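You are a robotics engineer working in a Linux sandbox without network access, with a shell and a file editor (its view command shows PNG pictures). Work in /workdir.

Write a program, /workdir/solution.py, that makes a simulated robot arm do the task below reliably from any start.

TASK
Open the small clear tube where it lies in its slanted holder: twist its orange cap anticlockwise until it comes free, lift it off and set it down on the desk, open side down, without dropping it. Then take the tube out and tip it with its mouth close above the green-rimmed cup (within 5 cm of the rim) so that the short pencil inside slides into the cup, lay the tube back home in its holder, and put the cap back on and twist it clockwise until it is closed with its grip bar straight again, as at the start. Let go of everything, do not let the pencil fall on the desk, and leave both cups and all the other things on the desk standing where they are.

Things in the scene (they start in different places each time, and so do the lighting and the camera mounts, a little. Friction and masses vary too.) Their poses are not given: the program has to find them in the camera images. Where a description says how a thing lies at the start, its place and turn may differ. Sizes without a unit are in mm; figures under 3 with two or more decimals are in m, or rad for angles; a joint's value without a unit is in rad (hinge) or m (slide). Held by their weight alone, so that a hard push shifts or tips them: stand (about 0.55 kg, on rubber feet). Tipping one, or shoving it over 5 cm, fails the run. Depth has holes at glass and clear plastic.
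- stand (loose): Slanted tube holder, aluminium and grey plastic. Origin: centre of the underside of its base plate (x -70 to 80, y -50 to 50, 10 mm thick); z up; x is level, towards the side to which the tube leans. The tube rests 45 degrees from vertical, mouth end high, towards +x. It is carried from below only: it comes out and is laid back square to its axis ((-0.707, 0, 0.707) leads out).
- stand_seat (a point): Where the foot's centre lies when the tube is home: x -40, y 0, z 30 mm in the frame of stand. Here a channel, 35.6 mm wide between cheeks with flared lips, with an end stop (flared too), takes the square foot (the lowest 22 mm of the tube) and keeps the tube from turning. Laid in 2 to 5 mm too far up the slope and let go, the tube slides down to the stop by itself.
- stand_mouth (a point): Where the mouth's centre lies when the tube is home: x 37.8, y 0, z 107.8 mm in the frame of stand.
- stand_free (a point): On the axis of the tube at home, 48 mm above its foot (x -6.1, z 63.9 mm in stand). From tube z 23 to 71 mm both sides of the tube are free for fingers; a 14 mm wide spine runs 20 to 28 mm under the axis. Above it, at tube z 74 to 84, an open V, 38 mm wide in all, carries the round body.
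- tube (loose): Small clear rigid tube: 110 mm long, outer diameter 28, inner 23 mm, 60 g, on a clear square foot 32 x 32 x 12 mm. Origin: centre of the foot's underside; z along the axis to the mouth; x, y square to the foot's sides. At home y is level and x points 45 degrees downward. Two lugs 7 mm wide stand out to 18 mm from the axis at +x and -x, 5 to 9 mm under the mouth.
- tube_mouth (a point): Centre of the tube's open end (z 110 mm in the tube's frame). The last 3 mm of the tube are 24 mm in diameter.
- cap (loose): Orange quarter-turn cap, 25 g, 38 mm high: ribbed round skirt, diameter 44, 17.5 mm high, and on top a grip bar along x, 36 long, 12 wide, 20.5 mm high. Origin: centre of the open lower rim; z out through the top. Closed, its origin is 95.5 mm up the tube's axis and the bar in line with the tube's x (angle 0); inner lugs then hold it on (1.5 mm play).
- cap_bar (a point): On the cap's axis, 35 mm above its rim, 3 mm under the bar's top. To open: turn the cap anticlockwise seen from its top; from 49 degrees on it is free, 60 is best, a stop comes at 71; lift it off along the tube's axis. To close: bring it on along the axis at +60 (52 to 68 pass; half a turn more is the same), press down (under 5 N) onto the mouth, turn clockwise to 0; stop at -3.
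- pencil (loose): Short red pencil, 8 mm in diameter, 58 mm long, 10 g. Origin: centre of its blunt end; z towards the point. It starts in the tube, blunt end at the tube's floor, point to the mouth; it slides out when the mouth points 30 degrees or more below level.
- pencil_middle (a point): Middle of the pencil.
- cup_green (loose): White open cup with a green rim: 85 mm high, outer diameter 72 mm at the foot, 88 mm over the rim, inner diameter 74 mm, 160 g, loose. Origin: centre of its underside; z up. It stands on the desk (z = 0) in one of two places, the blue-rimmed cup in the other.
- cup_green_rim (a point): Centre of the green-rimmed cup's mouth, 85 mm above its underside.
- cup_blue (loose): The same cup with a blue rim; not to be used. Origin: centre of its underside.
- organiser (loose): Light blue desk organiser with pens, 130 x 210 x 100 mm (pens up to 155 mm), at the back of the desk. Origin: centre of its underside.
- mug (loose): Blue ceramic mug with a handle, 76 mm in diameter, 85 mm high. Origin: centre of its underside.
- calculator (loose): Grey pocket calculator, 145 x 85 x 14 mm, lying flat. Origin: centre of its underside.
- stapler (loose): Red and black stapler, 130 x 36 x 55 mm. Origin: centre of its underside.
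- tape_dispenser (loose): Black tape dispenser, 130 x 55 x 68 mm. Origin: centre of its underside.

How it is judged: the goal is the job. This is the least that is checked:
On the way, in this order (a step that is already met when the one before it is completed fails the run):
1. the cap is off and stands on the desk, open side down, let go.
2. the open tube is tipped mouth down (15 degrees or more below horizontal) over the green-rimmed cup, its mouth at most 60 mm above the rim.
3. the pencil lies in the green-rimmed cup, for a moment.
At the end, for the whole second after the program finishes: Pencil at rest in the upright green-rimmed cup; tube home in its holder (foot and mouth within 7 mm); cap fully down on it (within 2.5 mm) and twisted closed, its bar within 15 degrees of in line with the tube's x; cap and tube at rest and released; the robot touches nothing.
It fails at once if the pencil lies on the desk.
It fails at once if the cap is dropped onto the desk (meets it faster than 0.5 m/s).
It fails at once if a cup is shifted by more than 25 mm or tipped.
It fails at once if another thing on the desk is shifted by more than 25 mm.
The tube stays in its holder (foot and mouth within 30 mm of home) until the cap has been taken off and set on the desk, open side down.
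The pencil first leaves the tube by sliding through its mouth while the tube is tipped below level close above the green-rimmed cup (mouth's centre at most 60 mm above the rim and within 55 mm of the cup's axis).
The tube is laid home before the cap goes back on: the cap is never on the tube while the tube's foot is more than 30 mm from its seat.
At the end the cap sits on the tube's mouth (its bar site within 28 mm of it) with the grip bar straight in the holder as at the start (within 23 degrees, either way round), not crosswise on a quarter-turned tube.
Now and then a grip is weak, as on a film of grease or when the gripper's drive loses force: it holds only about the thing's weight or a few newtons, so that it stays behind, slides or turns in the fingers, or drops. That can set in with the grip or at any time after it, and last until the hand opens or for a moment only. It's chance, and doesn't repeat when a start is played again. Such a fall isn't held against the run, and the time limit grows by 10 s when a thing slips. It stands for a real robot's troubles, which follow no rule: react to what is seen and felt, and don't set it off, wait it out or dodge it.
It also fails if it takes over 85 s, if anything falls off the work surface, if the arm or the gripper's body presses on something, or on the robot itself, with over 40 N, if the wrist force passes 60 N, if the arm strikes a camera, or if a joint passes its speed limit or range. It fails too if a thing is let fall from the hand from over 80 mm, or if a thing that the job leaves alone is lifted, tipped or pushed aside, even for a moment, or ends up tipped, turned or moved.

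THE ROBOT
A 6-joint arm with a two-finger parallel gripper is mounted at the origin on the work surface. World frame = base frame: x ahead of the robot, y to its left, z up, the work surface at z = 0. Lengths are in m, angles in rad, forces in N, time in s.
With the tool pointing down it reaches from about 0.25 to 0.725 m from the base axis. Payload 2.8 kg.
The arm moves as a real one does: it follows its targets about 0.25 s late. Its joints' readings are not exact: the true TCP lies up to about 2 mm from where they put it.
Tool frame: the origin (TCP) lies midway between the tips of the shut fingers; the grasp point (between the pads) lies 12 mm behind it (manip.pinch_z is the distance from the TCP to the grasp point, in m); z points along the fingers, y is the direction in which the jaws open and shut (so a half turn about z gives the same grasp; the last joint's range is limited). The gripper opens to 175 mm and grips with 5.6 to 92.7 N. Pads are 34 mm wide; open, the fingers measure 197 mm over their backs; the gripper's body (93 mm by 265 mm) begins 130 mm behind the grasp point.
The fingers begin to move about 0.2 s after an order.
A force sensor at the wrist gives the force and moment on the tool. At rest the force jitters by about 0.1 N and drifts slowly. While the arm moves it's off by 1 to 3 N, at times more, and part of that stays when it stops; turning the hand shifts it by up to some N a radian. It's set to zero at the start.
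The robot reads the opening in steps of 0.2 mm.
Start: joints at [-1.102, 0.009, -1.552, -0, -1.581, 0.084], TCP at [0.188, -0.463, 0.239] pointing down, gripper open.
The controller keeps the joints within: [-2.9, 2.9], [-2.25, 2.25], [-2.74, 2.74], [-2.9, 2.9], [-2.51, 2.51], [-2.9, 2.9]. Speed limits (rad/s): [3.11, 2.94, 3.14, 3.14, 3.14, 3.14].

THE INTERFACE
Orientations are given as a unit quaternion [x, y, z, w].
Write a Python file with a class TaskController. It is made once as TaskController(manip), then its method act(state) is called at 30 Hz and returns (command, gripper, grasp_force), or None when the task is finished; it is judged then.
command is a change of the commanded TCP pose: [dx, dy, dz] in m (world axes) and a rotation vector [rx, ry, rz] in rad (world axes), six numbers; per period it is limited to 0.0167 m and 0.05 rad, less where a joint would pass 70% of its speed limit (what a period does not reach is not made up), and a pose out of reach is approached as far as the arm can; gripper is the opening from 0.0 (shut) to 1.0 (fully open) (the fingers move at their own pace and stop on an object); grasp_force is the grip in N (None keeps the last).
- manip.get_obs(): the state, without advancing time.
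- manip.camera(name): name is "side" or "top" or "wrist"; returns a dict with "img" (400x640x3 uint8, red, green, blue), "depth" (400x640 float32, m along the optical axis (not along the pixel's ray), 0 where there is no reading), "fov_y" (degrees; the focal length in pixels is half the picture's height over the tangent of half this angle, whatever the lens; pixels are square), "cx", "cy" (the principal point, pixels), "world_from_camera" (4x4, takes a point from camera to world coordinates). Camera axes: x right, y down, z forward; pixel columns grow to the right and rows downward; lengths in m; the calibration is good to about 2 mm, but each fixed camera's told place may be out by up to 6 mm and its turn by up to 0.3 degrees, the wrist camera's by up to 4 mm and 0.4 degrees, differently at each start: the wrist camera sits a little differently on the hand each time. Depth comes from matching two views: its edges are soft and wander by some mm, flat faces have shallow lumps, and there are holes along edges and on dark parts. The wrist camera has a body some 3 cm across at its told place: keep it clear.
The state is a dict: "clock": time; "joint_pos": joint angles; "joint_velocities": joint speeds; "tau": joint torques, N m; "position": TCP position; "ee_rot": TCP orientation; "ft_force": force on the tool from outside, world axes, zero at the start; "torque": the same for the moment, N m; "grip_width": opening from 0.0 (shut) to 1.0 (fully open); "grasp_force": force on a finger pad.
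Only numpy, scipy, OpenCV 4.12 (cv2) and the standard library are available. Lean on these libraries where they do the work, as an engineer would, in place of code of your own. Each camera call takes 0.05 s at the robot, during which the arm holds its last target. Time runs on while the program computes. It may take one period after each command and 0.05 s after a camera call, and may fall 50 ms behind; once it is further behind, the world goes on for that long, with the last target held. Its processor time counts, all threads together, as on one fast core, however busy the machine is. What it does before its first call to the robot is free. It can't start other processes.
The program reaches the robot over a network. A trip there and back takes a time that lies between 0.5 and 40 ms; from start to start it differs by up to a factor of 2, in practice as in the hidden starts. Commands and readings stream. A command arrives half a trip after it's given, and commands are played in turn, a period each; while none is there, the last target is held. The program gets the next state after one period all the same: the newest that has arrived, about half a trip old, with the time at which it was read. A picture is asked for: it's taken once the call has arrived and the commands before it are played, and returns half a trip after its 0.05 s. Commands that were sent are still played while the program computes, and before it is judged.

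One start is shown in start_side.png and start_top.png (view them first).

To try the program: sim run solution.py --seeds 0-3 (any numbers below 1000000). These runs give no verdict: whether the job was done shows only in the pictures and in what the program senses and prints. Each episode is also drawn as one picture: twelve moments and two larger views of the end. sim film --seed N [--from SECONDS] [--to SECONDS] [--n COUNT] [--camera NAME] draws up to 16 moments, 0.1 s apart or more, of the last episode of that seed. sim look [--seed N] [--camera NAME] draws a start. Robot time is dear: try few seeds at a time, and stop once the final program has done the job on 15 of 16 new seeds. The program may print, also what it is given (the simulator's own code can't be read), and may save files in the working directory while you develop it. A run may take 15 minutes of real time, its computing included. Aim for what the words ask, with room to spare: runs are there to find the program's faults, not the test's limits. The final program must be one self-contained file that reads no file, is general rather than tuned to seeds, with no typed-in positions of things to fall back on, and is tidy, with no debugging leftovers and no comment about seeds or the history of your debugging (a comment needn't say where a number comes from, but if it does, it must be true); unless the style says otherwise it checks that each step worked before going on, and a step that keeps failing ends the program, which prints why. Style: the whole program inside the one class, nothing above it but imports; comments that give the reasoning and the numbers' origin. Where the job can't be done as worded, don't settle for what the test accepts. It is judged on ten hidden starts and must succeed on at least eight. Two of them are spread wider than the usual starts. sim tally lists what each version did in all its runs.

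View /workdir/start_side.png

View /workdir/start_top.png

```bash
cd /workdir; ls -la; sim --help; sim run --help; sim look --help; sim film --help; nproc; python3 -V
```

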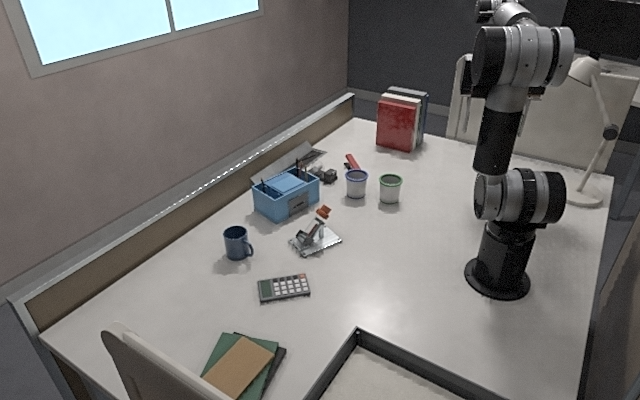

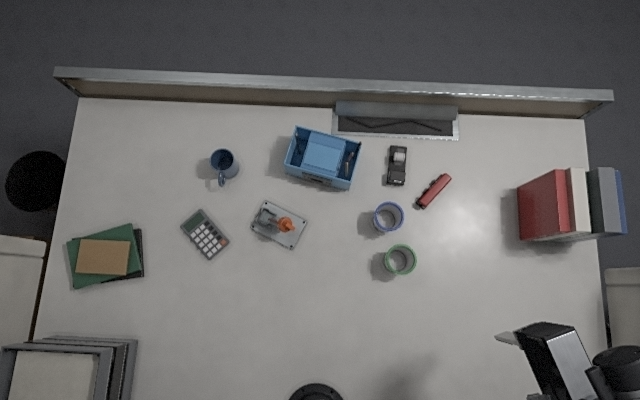

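```text
total 680
drwxr-xr-x  3 agent agent   4096 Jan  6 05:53 .
drwxr-xr-x 23 root  root    4096 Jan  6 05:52 ..
drwxr-xr-x  2 agent agent   4096 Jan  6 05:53 pics
-rw-r--r--  1 agent agent 366239 Jan  1  1970 start_side.png
-rw-r--r--  1 agent agent 314932 Jan  1  1970 start_top.png
usage: sim [-h] {run,look,film,tally} ...

positional arguments:
  {run,look,film,tally}

options:
  -h, --help            show this help message and exit
usage: sim run [-h] [--seeds SEEDS] [--film] program

positional arguments:
  program

options:
  -h, --help     show this help message and exit
  --seeds SEEDS
  --film
usage: sim look [-h] [--seed SEED] [--camera CAMERA]

options:
  -h, --help       show this help message and exit
  --seed SEED
  --camera CAMERA
usage: sim film [-h] [--seed SEED] [--from START] [--to STOP] [--n N]
                [--camera CAMERA]

options:
  -h, --help       show this help message and exit
  --seed SEED
  --from START
  --to STOP
  --n N
  --camera CAMERA
4
Python 3.13.15
```

```bash
cd /workdir; mkdir -p d; cat > probe.py <<'E'
import numpy as np, pickle, os, time
class TaskController:
    def __init__(s, manip):
        s.m=manip
        print([a for a in dir(manip) if not a.startswith('_')], manip.pinch_z)
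        st=manip.get_obs(); print(st)
        d={n:manip.camera(n) for n in ('side','top','wrist')}
        for n in d: print(n,{k:v for k,v in d[n].items() if k not in('img','depth')})
        d['st']=st
        pickle.dump(d,open('d/p_%d.pkl'%(time.time()*1000),'wb'))
    def act(s,st): return None
E
sim run probe.py --seeds 0-7 | head -120; ls d pics; sim tally
```

```text
seed 0: ran (1.5 s)
  peaks (forces smoothed over 0.04 s; joint_speed as a share of its limit): {'wrist_N': 0.04, 'joint_speed': 0.0}
  printed:
    ['MotionError', 'camera', 'get_obs', 'pinch_z'] 0.0115
    {'clock': 0.0, 'joint_pos': array([-1.10240316e+00,  8.92142878e-03, -1.55233694e+00,  1.12414638e-04,
           -1.58089942e+00,  8.35908734e-02]), 'joint_velocities': array([ 0.00161719, -0.00101811, -0.00240104, -0.00124086, -0.00297726,
           -0.00056956]), 'tau': array([ 1.35568265e-02, -3.37648867e+01,  3.14236015e+01, -1.21600566e+00,
           -8.24389104e-03,  6.99349840e-03]), 'position': array([ 0.18768007, -0.46334873,  0.2382344 ]), 'ee_rot': array([ 8.29269800e-01, -5.58848383e-01, -2.19280274e-04, -1.86863893e-04]), 'ft_force': array([0., 0., 0.]), 'torque': array([-7.54273278e-05, -1.06128660e-03,  6.41983301e-04]), 'grasp_force': 0.0, 'grip_width': 0.9997656339316336}
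    side {'fov_y': 49.09539912716641, 'cx': 317.1529276500219, 'cy': 201.2090511246637, 'world_from_camera': array([[-0.82678458, -0.30808498,  0.47064945, -0.08407847],
           [-0.56231146,  0.42994583, -0.70636563,  1.07094274],
           [ 0.01526687, -0.84866379, -0.5287123 ,  0.87174856],
           [ 0.        ,  0.        ,  0.        ,  1.        ]])}
    top {'fov_y': 53.38805086725666, 'cx': 314.6486068743776, 'cy': 195.83858323929007, 'world_from_camera': array([[-0.00728624, -0.98076386,  0.19506192,  0.38772666],
           [-0.99997204,  0.00681824, -0.00307057,  0.02980862],
           [ 0.00168152, -0.19507884, -0.98078612,  1.21753949],
           [ 0.        ,  0.        ,  0.        ,  1.        ]])}
    wrist {'fov_y': 59.13522313558526, 'cx': 318.15048614226845, 'cy': 195.10263684430672, 'world_from_camera': array([[-9.26940199e-01, -3.67741103e-01, -7.44872362e-02,
             2.05353829e-01],
           [-3.75208704e-01,  9.08202302e-01,  1.85437340e-01,
            -5.35179608e-01],
           [-5.43452396e-04,  1.99837584e-01, -9.79828885e-01,
             4.79938945e-01],
           [ 0.00000000e+00,  0.00000000e+00,  0.00000000e+00,
             1.00000000e+00]])}
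seed 1: ran (1.5 s)
  peaks (forces smoothed over 0.04 s; joint_speed as a share of its limit): {'wrist_N': 0.04, 'joint_speed': 0.0}
  printed:
    ['MotionError', 'camera', 'get_obs', 'pinch_z'] 0.0115
    {'clock': 0.0, 'joint_pos': array([-1.10239891e+00,  8.92532433e-03, -1.55234286e+00,  1.08183540e-04,
           -1.58089822e+00,  8.36021167e-02]), 'joint_velocities': array([-8.41259972e-04,  7.14928642e-04, -1.87669537e-03,  9.07859045e-05,
            3.86384255e-03,  2.53244003e-03]), 'tau': array([ 1.73406483e-02, -3.37877674e+01,  3.14322375e+01, -1.21341439e+00,
            1.10376227e-02,  1.62628270e-02]), 'position': array([ 0.18767956, -0.46334684,  0.23822974]), 'ee_rot': array([ 8.29267834e-01, -5.58851300e-01, -2.24077315e-04, -1.87117782e-04]), 'ft_force': array([0., 0., 0.]), 'torque': array([0.01230092, 0.00820014, 0.00463512]), 'grasp_force': 0.0, 'grip_width': 0.9997656339316336}
    side {'fov_y': 49.09539912716641, 'cx': 317.1529276500219, 'cy': 201.2090511246637, 'world_from_camera': array([[-0.84028542, -0.2756643 ,  0.46682932, -0.08487014],
           [-0.54182365,  0.45661724, -0.70564001,  1.08561053],
           [-0.01864256, -0.84587818, -0.53305025,  0.88724239],
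           [ 0.        ,  0.        ,  0.        ,  1.        ]])}
    top {'fov_y': 53.38805086725666, 'cx': 314.6486068743776, 'cy': 195.83858323929007, 'world_from_camera': array([[-4.17554600e-02, -9.78476534e-01,  2.02089471e-01,
             3.69331768e-01],
           [-9.99094564e-01,  4.25423244e-02, -4.50231457e-04,
             4.00624871e-02],
           [-8.15681490e-03, -2.01925291e-01, -9.79366960e-01,
             1.23925123e+00],
           [ 0.00000000e+00,  0.00000000e+00,  0.00000000e+00,
             1.00000000e+00]])}
    wrist {'fov_y': 59.13522313558526, 'cx': 318.15048614226845, 'cy': 195.10263684430672, 'world_from_camera': array([[-9.26940199e-01, -3.67741103e-01, -7.44872362e-02,
             2.05357016e-01],
           [-3.75208704e-01,  9.08202302e-01,  1.85437340e-01,
            -5.35178766e-01],
           [-5.43452396e-04,  1.99837584e-01, -9.79828885e-01,
             4.79937313e-01],
           [ 0.00000000e+00,  0.00000000e+00,  0.00000000e+00,
             1.00000000e+00]])}
seed 2: ran (1.51 s)
  peaks (forces smoothed over 0.04 s; joint_speed as a share of its limit): {'wrist_N': 0.04, 'joint_speed': 0.0}
  printed:
    ['MotionError', 'camera', 'get_obs', 'pinch_z'] 0.0115
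    {'clock': 0.0, 'joint_pos': array([-1.10239319e+00,  8.92546982e-03, -1.55234013e+00,  1.12018250e-04,
           -1.58090284e+00,  8.36055269e-02]), 'joint_velocities': array([-0.0012846 , -0.00150471,  0.00341991,  0.00152144,  0.00214122,
           -0.00318366]), 'tau': array([ 1.36195095e-02, -3.38031481e+01,  3.14229197e+01, -1.21635351e+00,
           -6.66062009e-03, -1.25549260e-02]), 'position': array([ 0.18768325, -0.46334436,  0.23823083]), 'ee_rot': array([ 8.29268490e-01, -5.58850325e-01, -2.24032094e-04, -1.89287096e-04]), 'ft_force': array([0., 0., 0.]), 'torque': array([-0.00018883,  0.00178705,  0.00134761]), 'grasp_force': 0.0, 'grip_width': 0.9997656339316336}
    side {'fov_y': 49.09539912716641, 'cx': 317.1529276500219, 'cy': 201.2090511246637, 'world_from_camera': array([[-0.83068287, -0.30073919,  0.46853165, -0.08781614],
           [-0.55673159,  0.44267209, -0.70291633,  1.08868526],
           [ 0.0039886 , -0.84474692, -0.53515113,  0.90944329],
           [ 0.        ,  0.        ,  0.        ,  1.        ]])}
    top {'fov_y': 53.38805086725666, 'cx': 314.6486068743776, 'cy': 195.83858323929007, 'world_from_camera': array([[ 0.01191112, -0.98017868,  0.19775711,  0.38059854],
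           [-0.99953544, -0.01721991, -0.025147  ,  0.056537  ],
           [ 0.02805391, -0.19736572, -0.97992844,  1.2461303 ],
           [ 0.        ,  0.        ,  0.        ,  1.        ]])}
    wrist {'fov_y': 59.13522313558526, 'cx': 318.15048614226845, 'cy': 195.10263684430672, 'world_from_camera': array([[-9.26940338e-01, -3.67741051e-01, -7.44857696e-02,
             2.05368949e-01],
           [-3.75208362e-01,  9.08202933e-01,  1.85434943e-01,
            -5.35176134e-01],
           [-5.43846525e-04,  1.99834813e-01, -9.79829450e-01,
             4.79933266e-01],
           [ 0.00000000e+00,  0.00000000e+00,  0.00000000e+00,
             1.00000000e+00]])}
seed 3: ran (1.49 s)
  peaks (forces smoothed over 0.04 s; joint_speed as a share of its limit): {'wrist_N': 0.04, 'joint_speed': 0.0}
  printed:
    ['MotionError', 'camera', 'get_obs', 'pinch_z'] 0.0115
    {'clock': 0.0, 'joint_pos': array([-1.10239731e+00,  8.92470499e-03, -1.55234437e+00,  1.11535189e-04,
           -1.58089250e+00,  8.35998769e-02]), 'joint_velocities': array([-0.00187007,  0.00186452,  0.00154822,  0.00222913, -0.00071525,
           -0.00234879]), 'tau': array([-9.84502882e-04, -3.38289892e+01,  3.14189887e+01, -1.19677774e+00,
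            1.57325206e-03, -2.48825803e-03]), 'position': array([ 0.18768231, -0.46334749,  0.23822913]), 'ee_rot': array([ 8.29268916e-01, -5.58849695e-01, -2.21152289e-04, -1.87403498e-04]), 'ft_force': array([0., 0., 0.]), 'torque': array([-0.00968383,  0.00151675,  0.00738223]), 'grasp_force': 0.0, 'grip_width': 0.9997656339316336}
    side {'fov_y': 49.09539912716641, 'cx': 317.1529276500219, 'cy': 201.2090511246637, 'world_from_camera': array([[-0.83369465, -0.28811185,  0.47111016, -0.10453204],
           [-0.55212747,  0.41879436, -0.72094837,  1.09479709],
           [ 0.0104155 , -0.86116366, -0.50822108,  0.87244411],
           [ 0.        ,  0.        ,  0.        ,  1.        ]])}
    top {'fov_y': 53.38805086725666, 'cx': 314.6486068743776, 'cy': 195.83858323929007, 'world_from_camera': array([[ 0.02310137, -0.98539982,  0.16868171,  0.39467975],
           [-0.99971294, -0.02169744,  0.01016165,  0.04053822],
           [-0.00635332, -0.16886803, -0.98561819,  1.24481862],
           [ 0.        ,  0.        ,  0.        ,  1.        ]])}
    wrist {'fov_y': 59.13522313558526, 'cx': 318.15048614226845, 'cy': 195.10263684430672, 'world_from_camera': array([[-9.26940445e-01, -3.67740228e-01, -7.44884980e-02,
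             2.05358529e-01],
           [-3.75208098e-01,  9.08201974e-01,  1.85440172e-01,
            -5.35178769e-01],
           [-5.43210027e-04,  1.99840683e-01, -9.79828254e-01,
             4.79936775e-01],
           [ 0.00000000e+00,  0.00000000e+00,  0.00000000e+00,
             1.00000000e+00]])}
seed 4: ran (1.49 s)
  peaks (forces smoothed over 0.04 s; joint_speed as a share of its limit): {'wrist_N': 0.04, 'joint_speed': 0.0}
  printed:
    ['MotionError', 'camera', 'get_obs', 'pinch_z'] 0.0115
    {'clock': 0.0, 'joint_pos': array([-1.10239791e+00,  8.92550329e-03, -1.55234133e+00,  1.14943550e-04,
           -1.58089733e+00,  8.35995872e-02]), 'joint_velocities': array([-0.00054913,  0.00093008,  0.00014795, -0.00134815, -0.0016538 ,
            0.0002761 ]), 'tau': array([ 1.05765133e-02, -3.38166865e+01,  3.14189105e+01, -1.20943400e+00,
           -2.22652449e-02, -9.53435035e-03]), 'position': array([ 0.18768291, -0.46334628,  0.23823007]), 'ee_rot': array([ 8.29268839e-01, -5.58849808e-01, -2.21450621e-04, -1.89522198e-04]), 'ft_force': array([0., 0., 0.]), 'torque': array([ 0.00171784, -0.00321292,  0.01503491]), 'grasp_force': 0.0, 'grip_width': 0.9997656339316336}
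    side {'fov_y': 49.09539912716641, 'cx': 317.1529276500219, 'cy': 201.2090511246637, 'world_from_camera': array([[-0.84368691, -0.29668308,  0.44740536, -0.06957506],
           [-0.53680838,  0.45785711, -0.70866327,  1.05734155],
           [ 0.00540068, -0.83806087, -0.54555001,  0.90156849],
           [ 0.        ,  0.        ,  0.        ,  1.        ]])}
    top {'fov_y': 53.38805086725666, 'cx': 314.6486068743776, 'cy': 195.83858323929007, 'world_from_camera': array([[ 0.09322312, -0.97426005,  0.20524815,  0.3718799 ],
           [-0.99564412, -0.09152975,  0.0177506 ,  0.02773515],
           [ 0.00149261, -0.20600888, -0.97854898,  1.24032135],
           [ 0.        ,  0.        ,  0.        ,  1.        ]])}
    wrist {'fov_y': 59.13522313558526, 'cx': 318.15048614226845, 'cy': 195.10263684430672, 'world_from_camera': array([[-9.26940445e-01, -3.67740228e-01, -7.44884980e-02,
             2.05353658e-01],
           [-3.75208098e-01,  9.08201974e-01,  1.85440172e-01,
            -5.35178698e-01],
d:
p_1799214815196.pkl
p_1799214815839.pkl
p_1799214816064.pkl
p_1799214816816.pkl
p_1799214827229.pkl
p_1799214828040.pkl
p_1799214828173.pkl
p_1799214830273.pkl

pics:
version 1, probe.py: 6 runs, on seeds 0-4,6; peak wrist force 0 N, highest fall 0 mm, largest shift of a thing to be left alone 0 mm
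The program as it stands hasn't run.
```

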